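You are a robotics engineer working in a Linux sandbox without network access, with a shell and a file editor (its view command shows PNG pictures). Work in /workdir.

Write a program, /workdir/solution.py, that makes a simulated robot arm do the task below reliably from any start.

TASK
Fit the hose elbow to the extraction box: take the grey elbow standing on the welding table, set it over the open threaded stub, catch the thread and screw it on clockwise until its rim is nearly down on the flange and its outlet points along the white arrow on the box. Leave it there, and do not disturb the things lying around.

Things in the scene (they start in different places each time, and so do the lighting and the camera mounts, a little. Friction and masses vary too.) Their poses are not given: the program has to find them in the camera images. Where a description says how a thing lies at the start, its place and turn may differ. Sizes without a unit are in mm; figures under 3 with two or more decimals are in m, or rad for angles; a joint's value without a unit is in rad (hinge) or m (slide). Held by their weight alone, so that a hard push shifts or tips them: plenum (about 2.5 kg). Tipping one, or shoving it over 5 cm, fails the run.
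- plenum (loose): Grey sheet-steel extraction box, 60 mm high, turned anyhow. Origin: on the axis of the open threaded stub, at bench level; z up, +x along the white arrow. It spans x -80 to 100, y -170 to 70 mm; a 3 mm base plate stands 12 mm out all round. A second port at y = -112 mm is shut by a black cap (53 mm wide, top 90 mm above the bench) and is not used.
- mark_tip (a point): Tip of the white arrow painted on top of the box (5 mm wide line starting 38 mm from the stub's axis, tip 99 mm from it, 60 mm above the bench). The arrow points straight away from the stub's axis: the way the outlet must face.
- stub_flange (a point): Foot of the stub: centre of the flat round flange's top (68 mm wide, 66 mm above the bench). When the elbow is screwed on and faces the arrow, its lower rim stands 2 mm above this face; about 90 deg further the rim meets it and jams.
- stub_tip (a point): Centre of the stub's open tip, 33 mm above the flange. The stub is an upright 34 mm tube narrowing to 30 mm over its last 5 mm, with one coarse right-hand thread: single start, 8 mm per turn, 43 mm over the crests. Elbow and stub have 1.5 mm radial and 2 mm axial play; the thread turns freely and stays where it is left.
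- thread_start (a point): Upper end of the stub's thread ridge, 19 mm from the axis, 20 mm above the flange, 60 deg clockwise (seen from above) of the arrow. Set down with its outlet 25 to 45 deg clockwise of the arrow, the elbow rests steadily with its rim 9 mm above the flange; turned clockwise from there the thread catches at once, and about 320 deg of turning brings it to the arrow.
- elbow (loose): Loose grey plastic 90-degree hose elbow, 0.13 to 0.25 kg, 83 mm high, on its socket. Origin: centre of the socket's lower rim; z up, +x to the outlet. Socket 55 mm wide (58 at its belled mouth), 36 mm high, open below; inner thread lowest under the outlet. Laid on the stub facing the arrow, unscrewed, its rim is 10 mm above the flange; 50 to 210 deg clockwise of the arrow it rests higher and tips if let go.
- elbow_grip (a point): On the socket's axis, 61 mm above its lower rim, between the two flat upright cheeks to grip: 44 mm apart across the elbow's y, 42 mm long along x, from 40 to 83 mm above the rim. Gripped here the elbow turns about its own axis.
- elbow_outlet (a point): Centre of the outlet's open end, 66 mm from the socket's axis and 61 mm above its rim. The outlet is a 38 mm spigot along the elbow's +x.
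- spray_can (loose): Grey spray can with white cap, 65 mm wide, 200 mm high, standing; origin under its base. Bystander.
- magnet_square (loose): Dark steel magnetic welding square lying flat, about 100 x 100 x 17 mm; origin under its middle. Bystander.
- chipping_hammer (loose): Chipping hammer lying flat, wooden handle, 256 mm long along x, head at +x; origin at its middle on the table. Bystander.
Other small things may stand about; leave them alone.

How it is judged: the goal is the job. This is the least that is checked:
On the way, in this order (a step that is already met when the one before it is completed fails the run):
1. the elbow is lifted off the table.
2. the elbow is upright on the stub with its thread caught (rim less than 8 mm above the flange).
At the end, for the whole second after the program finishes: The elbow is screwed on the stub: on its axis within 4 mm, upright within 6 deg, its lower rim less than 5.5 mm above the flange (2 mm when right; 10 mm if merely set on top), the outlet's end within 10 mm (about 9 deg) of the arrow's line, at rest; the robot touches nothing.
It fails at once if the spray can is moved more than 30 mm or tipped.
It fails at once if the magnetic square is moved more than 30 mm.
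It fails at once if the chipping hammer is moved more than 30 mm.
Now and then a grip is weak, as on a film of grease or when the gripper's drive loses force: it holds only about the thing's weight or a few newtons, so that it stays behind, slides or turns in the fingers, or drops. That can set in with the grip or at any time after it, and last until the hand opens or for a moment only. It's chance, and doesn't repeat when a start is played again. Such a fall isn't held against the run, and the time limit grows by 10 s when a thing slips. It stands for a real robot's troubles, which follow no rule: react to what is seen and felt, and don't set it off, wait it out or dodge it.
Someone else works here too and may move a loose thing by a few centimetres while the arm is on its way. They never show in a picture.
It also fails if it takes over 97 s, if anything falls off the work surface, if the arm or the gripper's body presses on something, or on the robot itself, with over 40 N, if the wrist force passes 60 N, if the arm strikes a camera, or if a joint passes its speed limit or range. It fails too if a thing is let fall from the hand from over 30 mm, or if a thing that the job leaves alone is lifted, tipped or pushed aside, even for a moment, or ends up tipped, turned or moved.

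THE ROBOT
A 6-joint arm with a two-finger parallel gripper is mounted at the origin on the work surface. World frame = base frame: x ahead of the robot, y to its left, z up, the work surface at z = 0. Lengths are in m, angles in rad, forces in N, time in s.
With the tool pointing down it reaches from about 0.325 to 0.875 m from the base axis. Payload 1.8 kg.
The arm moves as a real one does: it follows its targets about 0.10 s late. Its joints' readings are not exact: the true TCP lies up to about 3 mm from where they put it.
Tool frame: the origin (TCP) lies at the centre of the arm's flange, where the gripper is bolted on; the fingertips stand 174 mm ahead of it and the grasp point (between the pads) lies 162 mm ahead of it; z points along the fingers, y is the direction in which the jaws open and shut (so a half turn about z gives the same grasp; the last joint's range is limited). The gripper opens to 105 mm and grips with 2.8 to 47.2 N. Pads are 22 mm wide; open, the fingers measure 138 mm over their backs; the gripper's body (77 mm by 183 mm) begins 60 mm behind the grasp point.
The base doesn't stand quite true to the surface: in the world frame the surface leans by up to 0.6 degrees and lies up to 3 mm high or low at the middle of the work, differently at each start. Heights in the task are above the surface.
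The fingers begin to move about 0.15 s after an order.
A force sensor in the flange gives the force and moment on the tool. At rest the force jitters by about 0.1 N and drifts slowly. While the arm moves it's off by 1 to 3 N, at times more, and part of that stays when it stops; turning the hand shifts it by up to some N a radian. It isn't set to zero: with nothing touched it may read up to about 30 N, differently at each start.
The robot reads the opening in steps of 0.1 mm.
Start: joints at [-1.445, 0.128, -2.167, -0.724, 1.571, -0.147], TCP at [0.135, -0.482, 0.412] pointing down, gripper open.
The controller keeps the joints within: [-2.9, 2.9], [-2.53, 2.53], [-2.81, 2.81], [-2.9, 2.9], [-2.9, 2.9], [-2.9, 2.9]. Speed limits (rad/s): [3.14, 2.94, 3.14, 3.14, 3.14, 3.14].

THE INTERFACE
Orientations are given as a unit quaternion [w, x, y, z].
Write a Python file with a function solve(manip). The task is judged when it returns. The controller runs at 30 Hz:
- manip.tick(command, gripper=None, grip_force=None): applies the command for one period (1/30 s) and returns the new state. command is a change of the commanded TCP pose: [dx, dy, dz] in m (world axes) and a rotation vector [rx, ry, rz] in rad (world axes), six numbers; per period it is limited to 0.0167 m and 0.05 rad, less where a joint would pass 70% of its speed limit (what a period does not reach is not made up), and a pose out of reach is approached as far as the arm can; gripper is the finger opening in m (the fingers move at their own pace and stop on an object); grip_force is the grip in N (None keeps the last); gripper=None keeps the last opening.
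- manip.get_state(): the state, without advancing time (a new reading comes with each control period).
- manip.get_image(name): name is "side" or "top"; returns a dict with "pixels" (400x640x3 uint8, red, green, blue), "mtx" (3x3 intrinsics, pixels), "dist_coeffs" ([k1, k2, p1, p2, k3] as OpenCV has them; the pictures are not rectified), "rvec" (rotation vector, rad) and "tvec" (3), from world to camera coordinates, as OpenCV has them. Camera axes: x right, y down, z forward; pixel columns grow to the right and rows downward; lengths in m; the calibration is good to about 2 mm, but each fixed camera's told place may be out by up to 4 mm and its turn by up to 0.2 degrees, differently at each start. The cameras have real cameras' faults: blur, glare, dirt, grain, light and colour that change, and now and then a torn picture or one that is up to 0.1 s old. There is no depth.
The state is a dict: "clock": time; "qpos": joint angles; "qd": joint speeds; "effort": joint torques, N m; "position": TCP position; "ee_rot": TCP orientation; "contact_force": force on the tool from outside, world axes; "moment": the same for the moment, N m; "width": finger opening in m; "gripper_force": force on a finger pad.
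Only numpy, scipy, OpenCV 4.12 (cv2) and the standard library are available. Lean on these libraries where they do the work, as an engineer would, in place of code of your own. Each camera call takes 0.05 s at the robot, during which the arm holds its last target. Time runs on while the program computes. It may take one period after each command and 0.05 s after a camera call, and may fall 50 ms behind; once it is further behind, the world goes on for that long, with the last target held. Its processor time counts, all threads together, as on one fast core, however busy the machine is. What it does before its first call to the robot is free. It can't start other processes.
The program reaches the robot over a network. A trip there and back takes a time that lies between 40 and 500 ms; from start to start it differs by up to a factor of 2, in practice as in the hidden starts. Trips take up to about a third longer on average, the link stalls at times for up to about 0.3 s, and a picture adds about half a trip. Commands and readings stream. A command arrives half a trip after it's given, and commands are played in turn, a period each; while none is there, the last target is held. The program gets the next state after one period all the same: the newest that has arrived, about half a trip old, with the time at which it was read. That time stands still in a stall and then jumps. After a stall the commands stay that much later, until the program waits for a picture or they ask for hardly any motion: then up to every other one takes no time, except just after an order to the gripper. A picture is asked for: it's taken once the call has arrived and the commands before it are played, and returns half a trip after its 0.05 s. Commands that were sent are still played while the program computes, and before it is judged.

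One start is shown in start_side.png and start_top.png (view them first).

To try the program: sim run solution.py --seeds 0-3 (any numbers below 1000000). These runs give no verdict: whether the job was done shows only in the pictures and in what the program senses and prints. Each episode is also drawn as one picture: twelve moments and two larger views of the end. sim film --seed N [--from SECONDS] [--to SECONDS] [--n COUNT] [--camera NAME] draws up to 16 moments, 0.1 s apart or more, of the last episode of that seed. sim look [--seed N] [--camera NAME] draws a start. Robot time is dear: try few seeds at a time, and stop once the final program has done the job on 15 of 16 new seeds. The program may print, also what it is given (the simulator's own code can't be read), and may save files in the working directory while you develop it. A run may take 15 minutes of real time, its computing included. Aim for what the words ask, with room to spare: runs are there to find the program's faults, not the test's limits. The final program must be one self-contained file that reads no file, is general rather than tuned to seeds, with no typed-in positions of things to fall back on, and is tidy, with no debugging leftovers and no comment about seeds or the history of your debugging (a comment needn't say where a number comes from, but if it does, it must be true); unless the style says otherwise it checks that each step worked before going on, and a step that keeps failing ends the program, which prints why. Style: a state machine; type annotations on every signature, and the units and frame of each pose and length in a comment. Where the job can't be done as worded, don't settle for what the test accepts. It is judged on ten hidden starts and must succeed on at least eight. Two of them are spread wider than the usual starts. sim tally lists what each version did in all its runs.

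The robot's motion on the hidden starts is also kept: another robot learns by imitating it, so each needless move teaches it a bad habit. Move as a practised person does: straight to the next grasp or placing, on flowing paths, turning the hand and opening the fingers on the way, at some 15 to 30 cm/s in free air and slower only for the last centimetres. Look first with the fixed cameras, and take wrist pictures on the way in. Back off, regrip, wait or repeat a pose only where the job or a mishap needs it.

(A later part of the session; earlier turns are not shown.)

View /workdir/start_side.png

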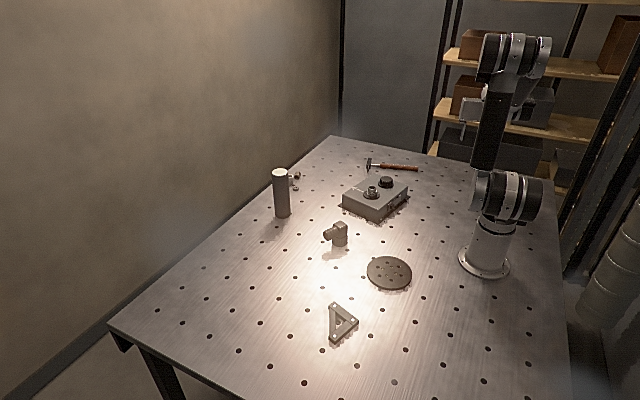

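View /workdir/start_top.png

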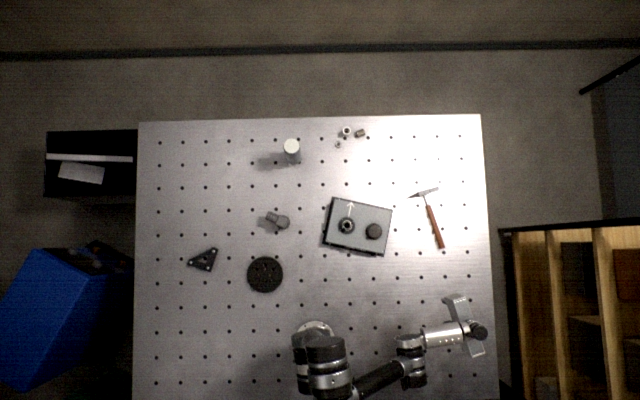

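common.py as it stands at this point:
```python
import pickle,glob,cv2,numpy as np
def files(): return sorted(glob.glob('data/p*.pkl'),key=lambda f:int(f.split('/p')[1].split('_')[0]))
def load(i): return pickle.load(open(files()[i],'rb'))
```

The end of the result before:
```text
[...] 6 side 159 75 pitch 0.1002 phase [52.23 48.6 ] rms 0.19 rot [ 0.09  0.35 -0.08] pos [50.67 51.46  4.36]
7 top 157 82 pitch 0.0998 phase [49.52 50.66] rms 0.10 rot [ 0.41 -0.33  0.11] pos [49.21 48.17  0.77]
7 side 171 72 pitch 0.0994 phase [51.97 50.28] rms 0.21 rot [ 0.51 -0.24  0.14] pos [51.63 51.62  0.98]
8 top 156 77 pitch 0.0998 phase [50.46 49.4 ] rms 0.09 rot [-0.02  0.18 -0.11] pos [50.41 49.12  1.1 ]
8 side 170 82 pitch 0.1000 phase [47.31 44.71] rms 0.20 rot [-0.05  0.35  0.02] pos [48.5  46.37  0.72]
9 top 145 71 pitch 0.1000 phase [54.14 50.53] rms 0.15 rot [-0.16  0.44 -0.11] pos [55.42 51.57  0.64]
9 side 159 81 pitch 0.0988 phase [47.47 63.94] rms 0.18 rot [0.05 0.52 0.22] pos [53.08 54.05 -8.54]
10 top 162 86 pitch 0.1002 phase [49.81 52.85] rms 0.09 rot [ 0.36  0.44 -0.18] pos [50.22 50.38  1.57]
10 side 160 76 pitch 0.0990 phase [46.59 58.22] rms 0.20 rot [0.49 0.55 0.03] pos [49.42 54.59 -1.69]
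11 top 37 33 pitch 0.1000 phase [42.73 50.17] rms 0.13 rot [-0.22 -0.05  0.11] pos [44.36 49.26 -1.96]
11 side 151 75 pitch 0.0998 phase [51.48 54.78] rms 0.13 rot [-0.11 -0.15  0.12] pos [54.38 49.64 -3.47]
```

```bash
cd /workdir; cat > vis.py <<'E'
from __future__ import annotations

import itertools
from dataclasses import dataclass, field
from enum import Enum, auto
from typing import Any, Callable, Sequence

import cv2
import numpy as np
from scipy.interpolate import CubicSpline
from scipy.spatial.transform import Rotation

Array = np.ndarray
cv2.setNumThreads(1)

# ---------------------------------------------------------------- geometry

def pose_at(xyz: Sequence[float], yaw: float = 0.0) -> Array:
    """Upright pose at xyz (m), turned by yaw (rad) about z, in the frame of xyz."""
    pose = np.eye(4)
    c, s = np.cos(yaw), np.sin(yaw)
    pose[:2, :2] = [[c, -s], [s, c]]
    pose[:3, 3] = xyz
    return pose


def yaw_of(pose: Array) -> float:
    """Heading (rad) of the pose's x axis in its parent frame."""
    return float(np.arctan2(pose[1, 0], pose[0, 0]))


def wrap(angle: float) -> float:
    """The same angle (rad) within -pi..pi."""
    return float((angle + np.pi) % (2 * np.pi) - np.pi)


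def transform(pose: Array, points: Array) -> Array:
    """Points (m) of the pose's own frame, in its parent frame."""
    return points @ pose[:3, :3].T + pose[:3, 3]


# ------------------------------------------------------------ shape models

EDGE_STEP = 0.004  # m between the samples along a model's edge


def line_samples(a: Array, b: Array) -> Array:
    """Rows of (point in m, unit tangent) along the line a-b, in the frame of a and b."""
    length = np.linalg.norm(b - a)
    count = max(2, round(length / EDGE_STEP))
    along = (np.arange(count)[:, None] + 0.5) / count
    return np.hstack([a + along * (b - a), np.tile((b - a) / length, (count, 1))])


def ring_samples(centre: Array, axis: int, radius: float) -> Array:
    """Rows of (point in m, unit tangent) round a circle about coordinate axis 0, 1 or 2."""
    angle = np.linspace(0, 2 * np.pi, round(2 * np.pi * radius / EDGE_STEP), endpoint=False)[:, None]
    u, v = np.eye(3)[(axis + 1) % 3], np.eye(3)[(axis + 2) % 3]
    return np.hstack([centre + radius * (np.cos(angle) * u + np.sin(angle) * v),
                      np.cos(angle) * v - np.sin(angle) * u])


@dataclass
class Solid:
    """A block between two corners (m, model frame), or the cylinder along `axis` that fills it."""
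    low: Sequence[float]
    high: Sequence[float]
    axis: int | None = None

    def __post_init__(self) -> None:
        self.low, self.high = np.array(self.low, float), np.array(self.high, float)
        self.centre, self.half = (self.low + self.high) / 2, (self.high - self.low) / 2

    def edges(self, eye: Array) -> Array:
        """Samples of the creases and of the outline seen from the unit direction `eye`."""
        if self.axis is None:
            corners = np.array(list(itertools.product(*zip(self.low, self.high))))
            return np.vstack([line_samples(a, b) for a, b in itertools.combinations(corners, 2)
                              if np.count_nonzero(a != b) == 1 and np.linalg.norm(b - a) > EDGE_STEP])
        along = np.eye(3)[self.axis]
        radius = self.half[(self.axis + 1) % 3]
        a, b = self.centre - along * self.half, self.centre + along * self.half
        rows = [ring_samples(a, self.axis, radius), ring_samples(b, self.axis, radius)]
        side = np.cross(along, eye)
        if np.linalg.norm(side) > 0.35:
            side *= radius / np.linalg.norm(side)
            rows += [line_samples(a + side, b + side), line_samples(a - side, b - side)]
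        return np.vstack(rows)

    def hides(self, points: Array, eye: Array) -> Array:
        """Which points (m, model frame) lie behind this solid, seen from the unit direction `eye`."""
        half, offset = self.half - 0.0004, points - self.centre
        ray = np.where(np.abs(eye) < 1e-6, 1e-6, eye)
        t0, t1 = (-half - offset) / ray, (half - offset) / ray
        enter, leave = np.minimum(t0, t1).max(axis=1), np.maximum(t0, t1).min(axis=1)
        enter = np.maximum(enter, 0.0)
        if self.axis is None:
            return enter < leave
        across = [i for i in range(3) if i != self.axis]
        p, d = offset[:, across], ray[across]
        nearest = np.clip(-(p @ d) / (d @ d), enter, np.maximum(enter, leave))
        return (enter < leave) & (np.linalg.norm(p + nearest[:, None] * d, axis=1) < half[across[0]])


def post(x: float, y: float, radius: float, bottom: float, top: float) -> Solid:
    """An upright cylinder; all lengths in m, model frame."""
    return Solid((x - radius, y - radius, bottom), (x + radius, y + radius, top), axis=2)


@dataclass
class Model:
    """A thing as solids plus the edges of marks on their faces, in the thing's own frame."""
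    solids: list[Solid]
    marks: list[Array] = field(default_factory=list)
    cache: dict[tuple[int, ...], Array] = field(default_factory=dict)

    def edges(self, eye: Array) -> Array:
        """Visible edge samples (point in m, tangent) from the direction `eye`, model frame."""
        azimuth = round(np.degrees(np.arctan2(eye[1], eye[0])) / 6) % 60
        elevation = round(np.degrees(np.arctan2(eye[2], np.hypot(eye[0], eye[1]))) / 6)
        if (azimuth, elevation) not in self.cache:
            az, el = np.radians(6 * azimuth), np.radians(6 * elevation)
            eye = np.array([np.cos(el) * np.cos(az), np.cos(el) * np.sin(az), np.sin(el)])
            rows = np.vstack([solid.edges(eye) for solid in self.solids] + self.marks)
            hidden = np.any([solid.hides(rows[:, :3], eye) for solid in self.solids], axis=0)
            self.cache[azimuth, elevation] = rows[~hidden]
        return self.cache[azimuth, elevation]

    def prepare(self) -> None:
        """Fill the cache for all the views from above."""
        for az, el in itertools.product(np.radians(range(0, 360, 6)), np.radians(range(18, 91, 6))):
            self.edges(np.array([np.cos(el) * np.cos(az), np.cos(el) * np.sin(az), np.sin(el)]))


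ELBOW = Model(
    [post(0, 0, 0.028, 0, 0.036),
     Solid((-0.021, -0.022, 0.036), (0.021, 0.022, 0.083)),
     Solid((0.021, -0.019, 0.042), (0.066, 0.019, 0.080), axis=0)],
    [ring_samples(np.array([0.066, 0, 0.061]), 0, 0.014)])
BOX = Model(
    [Solid((-0.092, -0.182, 0), (0.112, 0.082, 0.003)),
     Solid((-0.080, -0.170, 0.003), (0.100, 0.070, 0.060)),
     post(0, 0, 0.034, 0.060, 0.066), post(0, 0, 0.018, 0.066, 0.099),
     post(0, -0.112, 0.0265, 0.060, 0.090)],
    [line_samples(np.array([0.038, y, 0.060]), np.array([0.090, y, 0.060])) for y in (-0.004, 0.004)])
CAN = Model([post(0, 0, 0.0325, 0, 0.200)])


# ----------------------------------------------------------------- cameras

HOLE_PITCH = 0.100  # m


@dataclass
class Camera:
    """A fixed camera; `extrinsic` takes bench-frame points (m) to the camera frame."""
    matrix: Array
    distortion: Array
    extrinsic: Array

    def __post_init__(self) -> None:
        self.place = np.linalg.inv(self.extrinsic)[:3, 3]  # m, bench frame
        self.maps = cv2.initUndistortRectifyMap(self.matrix, self.distortion, None, self.matrix,
                                                (640, 400), cv2.CV_32FC1)

    def project(self, points: Array) -> Array:
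        """Pixels in the undistorted picture of points (m, bench frame)."""
        rays = transform(self.extrinsic, points) @ self.matrix.T
        return rays[..., :2] / rays[..., 2:]


def log_grey(pixels: Array) -> Array:
    return np.log(cv2.cvtColor(pixels.astype(np.float32), cv2.COLOR_RGB2GRAY) + 20)


def extrinsic_of(rvec: Array, tvec: Array) -> Array:
    pose = np.eye(4)
    pose[:3, :3], pose[:3, 3] = cv2.Rodrigues(np.asarray(rvec, float))[0], np.ravel(tvec)
    return pose


def register(image: dict[str, Any]) -> Array | None:
    """Bench-to-camera transform fitted to the table's holes, or None if too few of them show."""
    grey = log_grey(image["pixels"])
    spot = cv2.GaussianBlur(grey, (0, 0), 3.0) - cv2.GaussianBlur(grey, (0, 0), 1.3)
    v, u = np.nonzero(((spot == cv2.dilate(spot, np.ones((7, 7)))) & (spot > 0.03))[1:-1, 1:-1])
    if len(u) < 20:
        return None
    v, u = v + 1, u + 1
    peak = spot[v, u]
    found = np.column_stack([
        at + (after - before) / (2 * (2 * peak - after - before) + 1e-9)
        for at, before, after in ((u, spot[v, u - 1], spot[v, u + 1]), (v, spot[v - 1, u], spot[v + 1, u]))])
    matrix, distortion = image["mtx"], image["dist_coeffs"]
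    to_world = np.linalg.inv(extrinsic_of(image["rvec"], image["tvec"]))
    rays = cv2.convertPointsToHomogeneous(cv2.undistortPoints(found[:, None], matrix, distortion))[:, 0]
    rays = rays @ to_world[:3, :3].T
    on_table = to_world[:3, 3] - rays * to_world[2, 3] / rays[:, 2:]  # m, world frame
    holes = (np.floor(on_table / HOLE_PITCH) + 0.5) * HOLE_PITCH  # m, bench frame
    holes[:, 2] = 0.0
    near = ((np.linalg.norm(holes - on_table, axis=1) < 0.025)
            & (holes[:, 0] > 0) & (holes[:, 0] < 0.9) & (np.abs(holes[:, 1]) < 0.7))
    holes, found = holes[near], found[near]
    good = np.ones(len(holes), bool)
    rvec, tvec = np.array(image["rvec"], float), np.array(image["tvec"], float)
    for tolerance in (3.0, 1.5, 0.8, 0.6, 0.6):  # pixels
        if good.sum() < 20:
            return None
        _, rvec, tvec = cv2.solvePnP(holes[good], found[good], matrix, distortion, rvec, tvec, True)
        seen = cv2.projectPoints(holes, rvec, tvec, matrix, distortion)[0][:, 0]
        good = np.linalg.norm(seen - found, axis=1) < tolerance
    return extrinsic_of(rvec, tvec)


class View:
    """One picture as a field of edge directions (doubled angle), evened out for contrast."""

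    def __init__(self, camera: Camera, pixels: Array) -> None:
        self.camera = camera
        grey = cv2.remap(log_grey(pixels), *camera.maps, cv2.INTER_CUBIC, borderMode=cv2.BORDER_REPLICATE)
        grey = cv2.GaussianBlur(grey, (0, 0), 0.7)
        gx, gy = cv2.Scharr(grey, -1, 1, 0) / 32, cv2.Scharr(grey, -1, 0, 1) / 32
        power = gx * gx + gy * gy
        grain = 3 * float(np.median(power[100::3, 150:500:3])) + 2e-5
        scale = 0.5 * power + 0.5 * cv2.GaussianBlur(power, (0, 0), 2.0) + grain
        self.field = cv2.merge([(gx * gx - gy * gy) / scale, 2 * gx * gy / scale])

    def outline(self, model: Model, pose: Array) -> tuple[Array, Array]:
        """The model's edge points at a pose (m, bench frame) and the field each should meet there."""
        rows = model.edges((self.camera.place - pose[:3, 3] - [0, 0, 0.05]) @ pose[:3, :3])
        points = transform(pose, rows[:, :3])
        tangent = self.camera.project(points + 0.001 * rows[:, 3:] @ pose[:3, :3].T) - self.camera.project(points)
        tx, ty = tangent.T
        length = np.hypot(tx, ty) + 1e-9
        wanted = np.column_stack([ty * ty - tx * tx, -2 * tx * ty]) / length[:, None]
        return points, (wanted / length.sum()).astype(np.float32)


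def sample_scores(field_map: Array, pixels: Array, wanted: Array) -> Array:
    met = cv2.remap(field_map, pixels.astype(np.float32), None, cv2.INTER_LINEAR)
    return met.reshape(len(pixels), -1) @ wanted.ravel()


@dataclass
class Fit:
    pose: Array
    score: float


SLIDE_X, SLIDE_Y, SLIDE_Z, TILT_X, TILT_Y, SPIN = np.eye(6)


def nudged(pose: Array, step: Array) -> Array:
    moved = pose.copy()
    moved[:3, 3] += step[:3]
    moved[:3, :3] = cv2.Rodrigues(step[3:])[0] @ pose[:3, :3]
    return moved


def refine(model: Model, pose: Array, views: Sequence[View], steps: Array, rounds: int, reach: int = 2) -> Fit:
    grid = np.array(list(itertools.product(range(-reach, reach + 1), repeat=len(steps))), np.float32)
    score = 0.0
    for _ in range(rounds):
        scores = np.zeros(len(grid))
        for view in views:
            points, wanted = view.outline(model, pose)
            pixels = view.camera.project(points)
            moved = points + steps[:, None, :3] + np.cross(steps[:, None, 3:], points - pose[:3, 3])
            flow = (view.camera.project(moved) - pixels).reshape(len(steps), -1).astype(np.float32)
            trial = (grid @ flow).reshape(len(grid), -1, 2) + pixels.astype(np.float32)
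            scores += sample_scores(view.field, trial, wanted) / len(views)
        best = int(np.argmax(scores))
        pose, score = nudged(pose, grid[best] @ steps), float(scores[best])
        steps = steps / 2
    return Fit(pose, score)


def search(model: Model, views: Sequence[View], low: Array, high: Array, yaws: Array, z: float = 0.0, keep: int = 12) -> list[Fit]:
    cell, tile = 0.007, 36
    xs, ys = np.arange(low[0], high[0], cell), np.arange(low[1], high[1], cell)
    scores = np.zeros((len(yaws), len(xs), len(ys)), np.float32)
    for view in views:
        soft = cv2.GaussianBlur(view.field, (0, 0), 0.9)
        for i, j in itertools.product(range(0, len(xs), tile), range(0, len(ys), tile)):
            gx, gy = np.meshgrid(xs[i:i + tile], ys[j:j + tile], indexing="ij")
            centre = np.array([gx.mean(), gy.mean(), z])
            shifts = np.column_stack([gx.ravel() - centre[0], gy.ravel() - centre[1], np.zeros(gx.size)])
            camera = view.camera
            shift_rays = (shifts @ (camera.matrix @ camera.extrinsic[:3, :3]).T).astype(np.float32)
            for k, yaw in enumerate(yaws):
                points, wanted = view.outline(model, pose_at(centre, yaw))
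                thin = max(1, len(points) // 60)
                rays = (transform(camera.extrinsic, points[::thin]) @ camera.matrix.T).astype(np.float32)
                u, v, w = (shift_rays[:, n, None] + rays[:, n] for n in range(3))
                met = cv2.remap(soft, u / w, v / w, cv2.INTER_NEAREST)
                scores[k, i:i + tile, j:j + tile] += (met.reshape(gx.size, -1) @ (thin * wanted[::thin].ravel())).reshape(gx.shape)
    from scipy.ndimage import maximum_filter
    peaks = np.argwhere(scores == maximum_filter(scores, 3, mode=("wrap", "nearest", "nearest")))
    peaks = peaks[np.argsort(-scores[tuple(peaks.T)])[:keep]]
    steps = np.array([0.003 * SLIDE_X, 0.003 * SLIDE_Y, 0.05 * SPIN])
    fits = [refine(model, pose_at((xs[i], ys[j], z), yaws[k]), views, steps, 2) for k, i, j in peaks]
    return sorted(fits, key=lambda fit: -fit.score)
E
cat > tv.py <<'E'
from common import *
from vis import *
import time,sys
np.set_printoptions(precision=1,suppress=True,linewidth=180)
t=time.time();[m.prepare() for m in (ELBOW,BOX,CAN)];print(time.time()-t)
def desc(f): return "(%.1f %.1f %.1f s%.2f)"%(*(f.pose[:2,3]*1e3),np.degrees(yaw_of(f.pose)),f.score)
def crop(view,pix,model,pose,r):
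    p=cv2.remap(pix,*view.camera.maps,cv2.INTER_CUBIC)[:,:,::-1]
    px=view.camera.project(view.outline(model,pose)[0]); c=px.mean(0).round().astype(int); s=240/(2*r)
    o=cv2.warpAffine(p,np.array([[s,0,120-s*c[0]],[0,s,120-s*c[1]]]),(240,240),flags=cv2.INTER_CUBIC)
    for q in (px-c)*s+120: cv2.circle(o,tuple(q.round().astype(int)),1,(0,0,255),-1)
    return o
T=[]
for i in range(len(files())):
    d=load(i); ims=[d['ims'][k][1] for k in (0,1)]
    t=time.time()
    V=[View(Camera(im['mtx'],im['dist_coeffs'],register(im)),im['pixels']) for im in ims]
    print(i,'t',round(time.time()-t,2)); row=[]
    for name,m,ny,r in (('box',BOX,60,50),('elb',ELBOW,24,25),('can',CAN,1,40)):
        t=time.time()
        F=search(m,V,np.array([.2,-.6]),np.array([.88,.6]),np.arange(ny)*2*np.pi/ny)
        dt=time.time()-t
        st=np.array([0.002 * SLIDE_X, 0.002 * SLIDE_Y, 0.04 * SPIN])
        b=refine(m,F[0].pose,V,st,4)
        other=[f for f in F if np.linalg.norm(f.pose[:2,3]-b.pose[:2,3])>.008 or (name!='can' and abs(wrap(yaw_of(f.pose)-yaw_of(b.pose)))>.2)]
        dd=lambda f:"(%+.1f %+.1f %+.1f s%.2f)"%(*((f.pose-b.pose)[:2,3]*1e3),np.degrees(wrap(yaw_of(f.pose)-yaw_of(b.pose))),f.score)
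        print('  ',name,'%.2fs'%dt,desc(b),'top',dd(refine(m,b.pose,V[:1],st,4)),'side',dd(refine(m,b.pose,V[1:],st,4)),'2nd',desc(other[0]) if other else '')
        if name!='can': row+=[crop(V[k],ims[k]['pixels'],m,b.pose,r) for k in (0,1)]
    T.append(np.hstack(row))
cv2.imwrite('a.png',np.vstack([np.hstack(T[i:i+2]) for i in range(0,12,2)]))
E
OMP_NUM_THREADS=1 python3 tv.py
```

View /workdir/a.png

```text
1.8206636905670166
0 t 0.03
   box 0.74s (607.3 -125.0 -38.9 s0.89) top (-0.5 -0.3 +0.0 s0.93) side (+0.2 +0.3 +0.0 s0.86) 2nd (559.0 -215.0 140.9 s0.72)
   elb 0.28s (546.8 424.3 -138.7 s0.36) top (-2.8 -1.0 +0.0 s0.40) side (+2.5 -2.2 -0.6 s0.41) 2nd (784.0 84.5 128.6 s0.32)
   can 0.03s (761.5 133.8 2.0 s0.78) top (+0.0 +0.5 +1.1 s0.70) side (+4.5 -6.8 +1.4 s0.94) 2nd (526.0 -196.5 2.9 s0.41)
1 t 0.02
   box 0.73s (579.5 1.5 35.7 s0.78) top (-1.8 -1.8 +0.0 s0.87) side (-1.0 +2.0 +0.0 s0.72) 2nd (653.5 -69.5 -144.0 s0.60)
   elb 0.28s (528.8 187.3 -141.0 s0.48) top (-0.5 -0.3 +3.7 s0.53) side (+1.0 +0.0 -3.2 s0.47) 2nd (732.0 83.5 -148.6 s0.35)
   can 0.03s (753.8 66.0 2.9 s0.72) top (-1.5 -0.3 -2.3 s0.85) side (+3.2 -4.5 +8.6 s0.64) 2nd (623.0 -85.0 1.4 s0.46)
2 t 0.02
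   box 0.73s (454.8 -65.0 -32.9 s0.88) top (-0.5 +0.3 +0.3 s0.87) side (+0.0 +0.0 +0.0 s0.90) 2nd (416.0 -160.5 146.9 s0.71)
   elb 0.28s (484.3 368.3 -79.0 s0.43) top (-2.0 -4.2 +4.0 s0.51) side (+0.0 +2.5 -0.6 s0.47) 2nd (464.5 311.5 -75.0 s0.34)
   can 0.03s (751.3 141.0 8.9 s0.69) top (+0.8 -0.5 +6.3 s0.64) side (-1.0 +0.5 +8.6 s0.76) 2nd (393.0 -146.5 -2.9 s0.49)
3 t 0.02
   box 0.73s (558.8 -196.2 6.6 s0.88) top (+0.0 +0.0 +0.0 s0.93) side (+0.2 -0.5 -0.3 s0.83) 2nd (589.0 -293.5 -174.0 s0.69)
   elb 0.28s (480.3 265.0 138.2 s0.50) top (+2.0 +0.2 +1.4 s0.48) side (-0.5 +0.3 -0.9 s0.55) 2nd (499.5 -195.5 97.2 s0.37)
   can 0.03s (779.3 87.5 17.2 s0.70) top (+0.2 +0.3 +8.6 s0.59) side (+5.0 -7.3 -0.9 s0.87) 2nd (557.0 -283.5 -1.4 s0.42)
4 t 0.02
   box 0.74s (557.3 -194.2 -34.0 s0.85) top (+0.0 +1.3 +0.3 s0.94) side (+0.2 -1.3 -0.3 s0.77) 2nd (516.5 -288.0 145.4 s0.68)
   elb 0.28s (534.5 191.3 108.2 s0.36) top (-4.2 -4.0 +8.6 s0.40) side (+0.0 +0.8 -0.3 s0.46) 2nd (534.5 188.5 10.7 s0.29)
   can 0.03s (780.0 125.5 5.4 s0.70) top (+1.2 +0.5 +4.0 s0.94) side (-1.2 -1.0 -2.0 s0.52) 2nd (485.5 -265.5 -1.4 s0.41)
5 t 0.02
   box 0.74s (464.8 -36.5 -17.1 s0.87) top (+0.2 -0.5 +0.0 s0.84) side (+0.2 +0.3 +0.0 s0.90) 2nd (452.0 -138.0 162.0 s0.72)
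   elb 0.28s (390.0 281.8 68.7 s0.48) top (+0.5 -4.7 +2.6 s0.58) side (-2.3 +2.0 -2.6 s0.53) 2nd (746.0 126.5 127.2 s0.33)
   can 0.03s (727.3 175.3 -1.7 s0.79) top (+1.8 +2.3 -4.0 s0.69) side (+3.5 -5.8 -4.0 s1.00) 2nd (429.5 -132.5 4.3 s0.56)
6 t 0.02
   box 0.75s (573.3 -195.7 -10.9 s0.84) top (-1.5 -0.3 +0.0 s0.87) side (+0.8 +1.5 +0.3 s0.84) 2nd (574.0 -297.5 169.4 s0.68)
   elb 0.28s (660.8 260.0 -171.6 s0.45) top (+0.0 -3.0 -3.7 s0.53) side (+0.0 +1.0 +1.1 s0.38) 2nd (777.0 100.0 125.7 s0.31)
   can 0.03s (799.0 85.0 -7.7 s0.65) top (+1.0 +4.3 +0.0 s0.63) side (+3.0 -4.8 +5.7 s0.78) 2nd (543.0 -282.0 -2.9 s0.45)
7 t 0.02
   box 0.75s (566.5 -76.0 -22.3 s0.89) top (+0.8 -0.5 +0.6 s0.90) side (-0.2 +0.3 +0.0 s0.90) 2nd (546.0 -175.5 157.4 s0.72)
   elb 0.28s (498.8 383.5 108.7 s0.46) top (-2.5 -6.2 -6.3 s0.44) side (+0.0 +1.0 +0.0 s0.52) 2nd (715.0 103.0 -58.6 s0.36)
   can 0.03s (728.0 99.8 17.2 s0.64) top (-1.3 -1.5 -3.7 s0.46) side (-0.2 +0.5 +8.6 s0.84) 2nd (512.0 -166.0 -1.4 s0.41)
8 t 0.02
   box 0.75s (560.8 -74.0 23.7 s0.84) top (-1.0 -1.3 -0.3 s0.88) side (-0.2 +1.0 +0.3 s0.82) 2nd (618.5 -157.5 -156.0 s0.69)
   elb 0.28s (593.5 -184.2 -162.1 s0.39) top (+0.8 -1.3 -0.6 s0.45) side (-2.0 +5.0 -0.6 s0.35) 2nd (480.0 208.0 -73.6 s0.34)
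   can 0.03s (758.5 152.5 -12.0 s0.83) top (+0.8 +0.0 -5.2 s0.86) side (-2.0 +2.0 -3.4 s0.82) 2nd (589.0 -160.5 1.4 s0.48)
9 t 0.02
   box 0.74s (514.0 -265.0 22.3 s0.81) top (-0.5 +0.5 +0.0 s0.88) side (+1.0 -1.5 +0.0 s0.76) 2nd (571.0 -351.0 -157.4 s0.66)
   elb 0.29s (584.0 305.3 178.0 s0.40) top (-0.5 -7.5 -7.7 s0.33) side (-0.2 +0.7 +0.3 s0.52) 2nd (499.5 -374.0 -70.7 s0.34)
   can 0.03s (732.0 132.3 4.9 s0.54) top (-0.2 +2.5 +7.7 s0.39) side (+3.0 -5.3 +0.0 s0.79) 2nd (540.0 -339.5 2.9 s0.43)
10 t 0.02
   box 0.75s (554.0 -127.0 -28.6 s0.93) top (-0.5 +0.0 +0.0 s0.96) side (+0.8 +0.0 +0.0 s0.91) 2nd (523.5 -225.0 151.4 s0.77)
   elb 0.29s (481.8 134.8 93.4 s0.51) top (-1.2 -2.5 -1.4 s0.52) side (+0.5 +1.5 -0.3 s0.52) 2nd (718.0 126.5 -61.4 s0.34)
   can 0.03s (734.8 119.5 -6.3 s0.72) top (-0.5 +1.0 -6.0 s0.75) side (+4.0 -6.3 -4.0 s0.79) 2nd (495.5 -209.5 0.0 s0.42)
11 t 0.02
   box 0.75s (459.3 -229.2 -38.6 s0.40) top (+5.0 +7.5 -0.6 s0.00) side (+0.0 +0.0 +0.0 s0.79) 2nd (412.0 -320.0 140.9 s0.30)
   elb 0.29s (487.8 205.0 36.0 s0.35) top (+2.0 -3.5 -7.2 s0.13) side (-0.8 +0.8 -1.4 s0.62) 2nd (469.0 241.5 -62.9 s0.25)
   can 0.03s (747.0 88.5 6.9 s0.25) top (-7.5 -0.8 -4.0 s0.02) side (+0.2 -0.5 -6.3 s0.50) 2nd (717.5 123.0 7.2 s0.23)
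```

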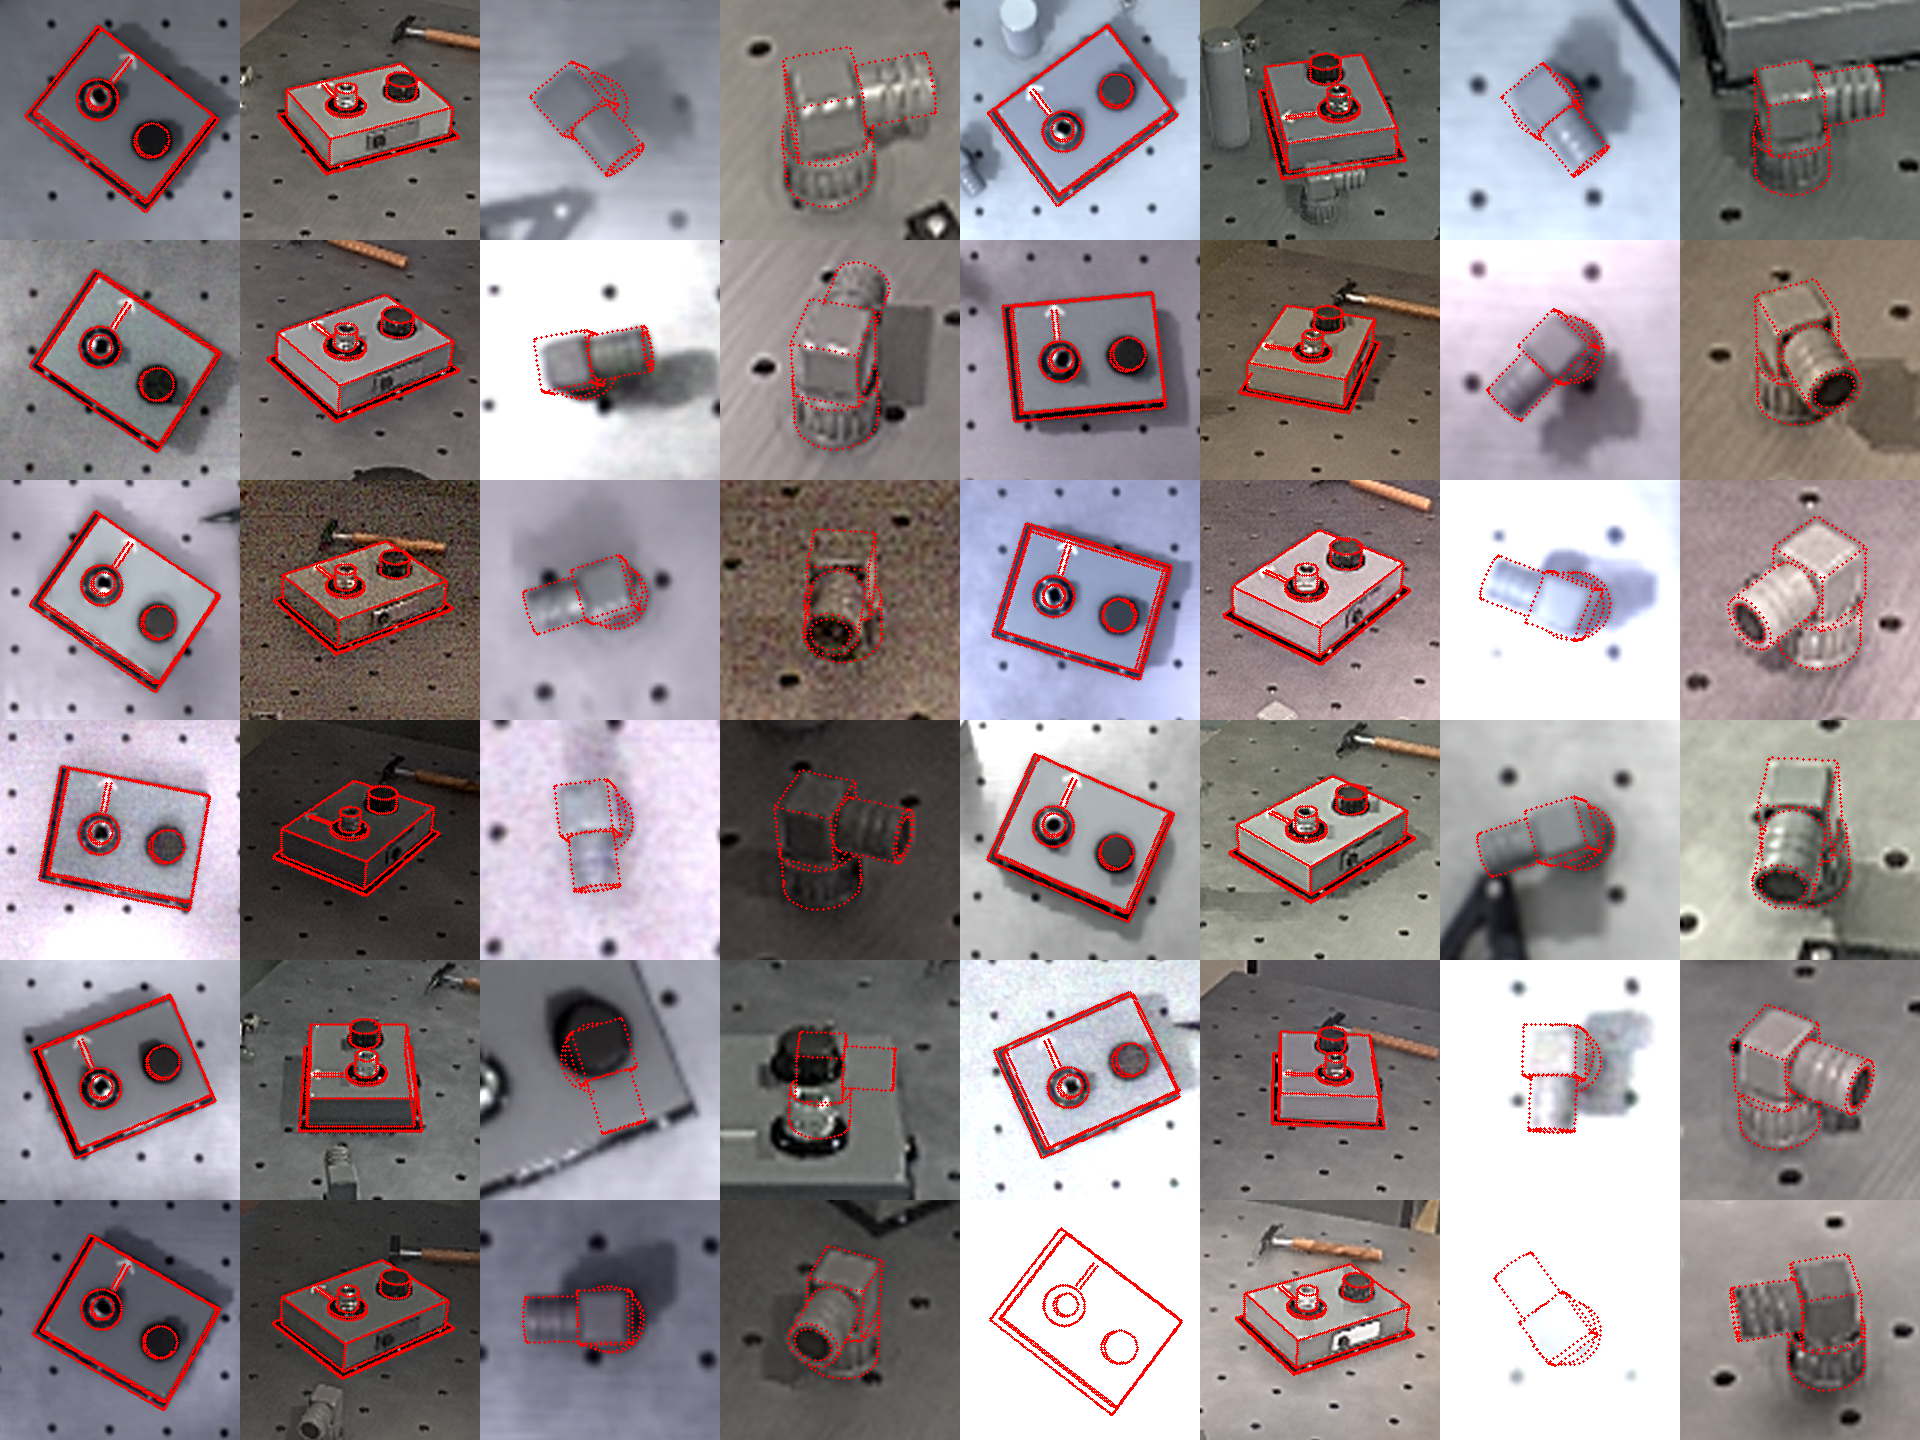

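```bash
cd /workdir; mkdir -p logs; cat > logwrap.py <<'E'

import pickle as _pk, os as _os, traceback as _tb, time as _tm
_solve = solve
class _Log:
    def __init__(s,m): s.m=m; s.ticks=[]; s.ims=[]; s.notes=[]
    def tick(s,c,gripper=None,grip_force=None):
        st=s.m.tick(c,gripper=gripper,grip_force=grip_force); s.ticks.append((np.array(c,float),gripper,st)); return st
    def get_state(s): return s.m.get_state()
    def get_image(s,n):
        im=s.m.get_image(n); s.ims.append((n,im,len(s.ticks),s.m.get_state())); return im
def solve(manip):
    import builtins
    L=_Log(manip)
    def pr(*a):
        L.notes.append((len(L.ticks),' '.join(map(str,a)))); builtins.print('%.1f'%(L.ticks[-1][2]['clock'] if L.ticks else 0),*a)
    globals()['print']=pr
    try: _solve(L)
    except Exception: builtins.print(_tb.format_exc())
    k=len(_os.listdir('logs'))
    while True:
        try: f=open('logs/r%03d.pkl'%k,'xb'); break
        except FileExistsError: k+=1
    builtins.print('log',k)
    _pk.dump(dict(ticks=L.ticks,ims=L.ims,notes=L.notes),f); f.close()
E
cat > exp1.py <<'E'
def solve(manip):
    [m.prepare() for m in (ELBOW,BOX)]
    ims=[manip.get_image(n) for n in ('top','side')]
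    V=[View(Camera(im['mtx'],im['dist_coeffs'],register(im)),im['pixels']) for im in ims]
    Ts=[np.linalg.inv(extrinsic_of(im['rvec'],im['tvec']))@v.camera.extrinsic for im,v in zip(ims,V)]
    st=np.array([0.002 * SLIDE_X, 0.002 * SLIDE_Y, 0.04 * SPIN])
    box=refine(BOX,search(BOX,V,[.2,-.6],[.88,.6],np.arange(60)*2*np.pi/60)[0].pose,V,st,4).pose
    elb=refine(ELBOW,search(ELBOW,V,[.2,-.6],[.88,.6],np.arange(24)*2*np.pi/24)[0].pose,V,st,4).pose
    zt=lambda p:np.mean([transform(T,p[:3,3])[2] for T in Ts])
    print(box[:3,3],yaw_of(box),zt(box),elb[:3,3],yaw_of(elb),zt(elb))
    S=[manip.get_state()]
    cmd=np.r_[S[0]['position'],S[0]['qpos'][0]-S[0]['qpos'][5]]
    def step(p,g=None,f=None):
        d=p-cmd; cmd[:]=p; S.append(manip.tick([*d[:3],0,0,d[3]],g,f))
    def move(p,T,g=None,f=None):
        a=cmd.copy(); n=int(T*30)
        for i in range(1,n+1):
            s=i/n; step(a+(np.array(p)-a)*(3*s*s-2*s**3),g,f)
    q1=lambda p:np.arctan2(p[1],p[0])-np.arcsin(.0733/np.hypot(p[0],p[1]))
    y0=yaw_of(box)-np.radians(35)
    s=(q1(box[:3,3])-y0+2.85)%np.pi-2.85; yset=q1(box[:3,3])-s
    ypick=q1(elb[:3,3])-wrap(q1(elb[:3,3])-(yaw_of(elb)+yset-y0))
    print('q6',s,q1(elb[:3,3])-ypick)
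    e=elb[:3,3]+[0,0,zt(elb)]; b=box[:3,3]+[0,0,zt(box)]
    move([.5,-.1,.38,(cmd[3]+ypick)/2],2.2,.075)
    move([e[0],e[1],e[2]+.174+.105,ypick],2.2); move(cmd.copy(),.3)
    v=View(V[1].camera,manip.get_image('side')['pixels']); manip.get_image('top')
    f=search(ELBOW,[v],e-.05,e+.05,np.arange(24)*2*np.pi/24)[0]; print(f.pose[:3,3],yaw_of(f.pose),f.score)
    move([e[0],e[1],e[2]+.162+.061,ypick],1.); move(cmd.copy(),.3); print('close'); move(cmd.copy(),1.2,0.0,40); print(S[-1]['width'],S[-1]['gripper_force'])
    move([e[0],e[1],b[2]+.223+.115,ypick],1.); move(cmd.copy(),.5)
    move([b[0],b[1],b[2]+.223+.115,yset],max(2.5,abs(yset-ypick)*1.2)); move(cmd.copy(),.5)
    manip.get_image('side'); manip.get_image('top'); move(cmd.copy(),.5)
    F0=np.mean([x['contact_force'] for x in S[-8:]],0); F=lambda:S[-1]['contact_force']-F0
    print('down')
    move([b[0],b[1],b[2]+.223+.100,yset],.6)
    while F()[2]<5 and cmd[2]>b[2]+.223+.068: step(cmd-[0,0,.0002,0])
    print('contact rim',cmd[2]-b[2]-.223-.066,F()); move(cmd.copy(),.7); print(F())
    move(cmd+[0,0,.003,0],.5); move(cmd.copy(),.5)
    c=cmd.copy()
    for d in ([1,0],[-1,0],[0,1],[0,-1]):
        print('probe',d)
        F1=F()
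        while abs((F()-F1)[:2]@d)<4 and np.linalg.norm((cmd-c)[:2])<.005: step(cmd+np.r_[d,0,0]*.0001)
        print((cmd-c)*1e3,F()); move(cmd.copy(),.4); move(c,.5); move(c,.4)
    manip.get_image('side')
E
cat vis.py exp1.py logwrap.py > dev.py; sim run dev.py --seeds 10
cat > plot.py <<'E'
import pickle,sys,numpy as np,cv2
def L(k): return pickle.load(open('logs/r%03d.pkl'%k,'rb'))
def plot(k,t0=0,t1=1e9,out='a.png'):
    d=L(k); T=d['ticks']; t=np.array([x[2]['clock'] for x in T]); g=lambda n:np.array([x[2][n] for x in T])
    cmd=np.cumsum([x[0] for x in T],0); P=g('position'); cmd[:,:3]+=P[0]; m=(t>=t0)&(t<=t1); i0=np.argmax(m)
    z=lambda a:a-a[i0]
    rows=[('xy mm meas/cmd',np.c_[P[:,:2]-P[i0,:2],cmd[:,:2]-P[i0,:2]]*1e3),('z mm',np.c_[P[:,2],cmd[:,2]]*1e3),('F',z(g('contact_force'))),('M',z(g('moment'))),('q6 deg',np.degrees(g('qpos')[:,5:])),('width, grip',np.c_[g('width')*1e3,g('gripper_force')])]
    W,H=1700,210; img=np.full((H*len(rows),W,3),255,np.uint8); tt=t[m]; X=lambda x:(70+(x-tt[0])/(tt[-1]-tt[0])*(W-80))
    for r,(n,a) in enumerate(rows):
        a=a[m]; lo,hi=a.min(),a.max()+1e-6; Y=lambda y:r*H+H-12-(y-lo)/(hi-lo)*(H-24)
        for y in np.linspace(lo,hi,5):
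            cv2.line(img,(70,int(Y(y))),(W,int(Y(y))),(225,)*3); cv2.putText(img,'%.2f'%y,(0,int(Y(y))+4),0,.42,(0,0,0))
        for x in range(int(tt[0])+1,int(tt[-1])+1):
            cv2.line(img,(int(X(x)),r*H),(int(X(x)),r*H+H),(225,)*3); cv2.putText(img,str(x),(int(X(x)),r*H+H),0,.4,(0,0,0))
        for j in range(a.shape[1]): cv2.polylines(img,[np.c_[X(tt),Y(a[:,j])].astype(np.int32)],False,[(0,0,255),(0,160,0),(255,0,0),(200,0,200)][j],1,cv2.LINE_AA)
        cv2.putText(img,n,(80,r*H+20),0,.55,(0,0,0))
    cv2.imwrite(out,img)
if __name__=='__main__': plot(int(sys.argv[1]),*map(float,sys.argv[2:4]),*sys.argv[4:])
E
python3 plot.py 0
```

View /workdir/a.png

```text
seed 10: ran (37.14 s, 1.23 s of it while the program computed)
  peaks (forces smoothed over 0.04 s; joint_speed as a share of its limit): {'wrist_N': 20.24, 'joint_speed': 0.46}
  printed:
    0.0 [ 0.554 -0.127  0.   ] -0.4985987755982985 -0.0013171018938289755 [0.48175 0.13475 0.     ] 1.6307963267948966 0.0012653732567116437
    0.0 q6 -2.3868022481915685 1.6364765447887955
    6.8 [0.48225 0.13525 0.     ] 1.6457963267948965 0.48776543140411377
    9.0 close
    10.2 0.043808 39.82025384902954
    17.9 down
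    22.5 contact rim 0.010400000000002602 [ 2.57149762 -0.16210485  6.94160965]
    23.2 [-3.58868763 -0.36715847 18.71089183]
    24.1 probe [1, 0]
    25.9 [5.1 0.  0.  0. ] [-4.00668597 -0.12830337 17.43416456]
    27.2 probe [-1, 0]
    28.3 [-3.5  0.   0.   0. ] [ 7.9705439  -1.19518229 16.58463863]
    29.6 probe [0, 1]
    31.3 [0.  5.1 0.  0. ] [ 7.56328418  0.13548299 16.14855059]
    32.6 probe [0, -1]
    33.9 [ 0.  -3.8  0.   0. ] [ 5.32822397  3.77141491 15.75521215]
    log 0
seed 10 drawn, picture: /workdir/pics/film_13_10.png
1 run
```

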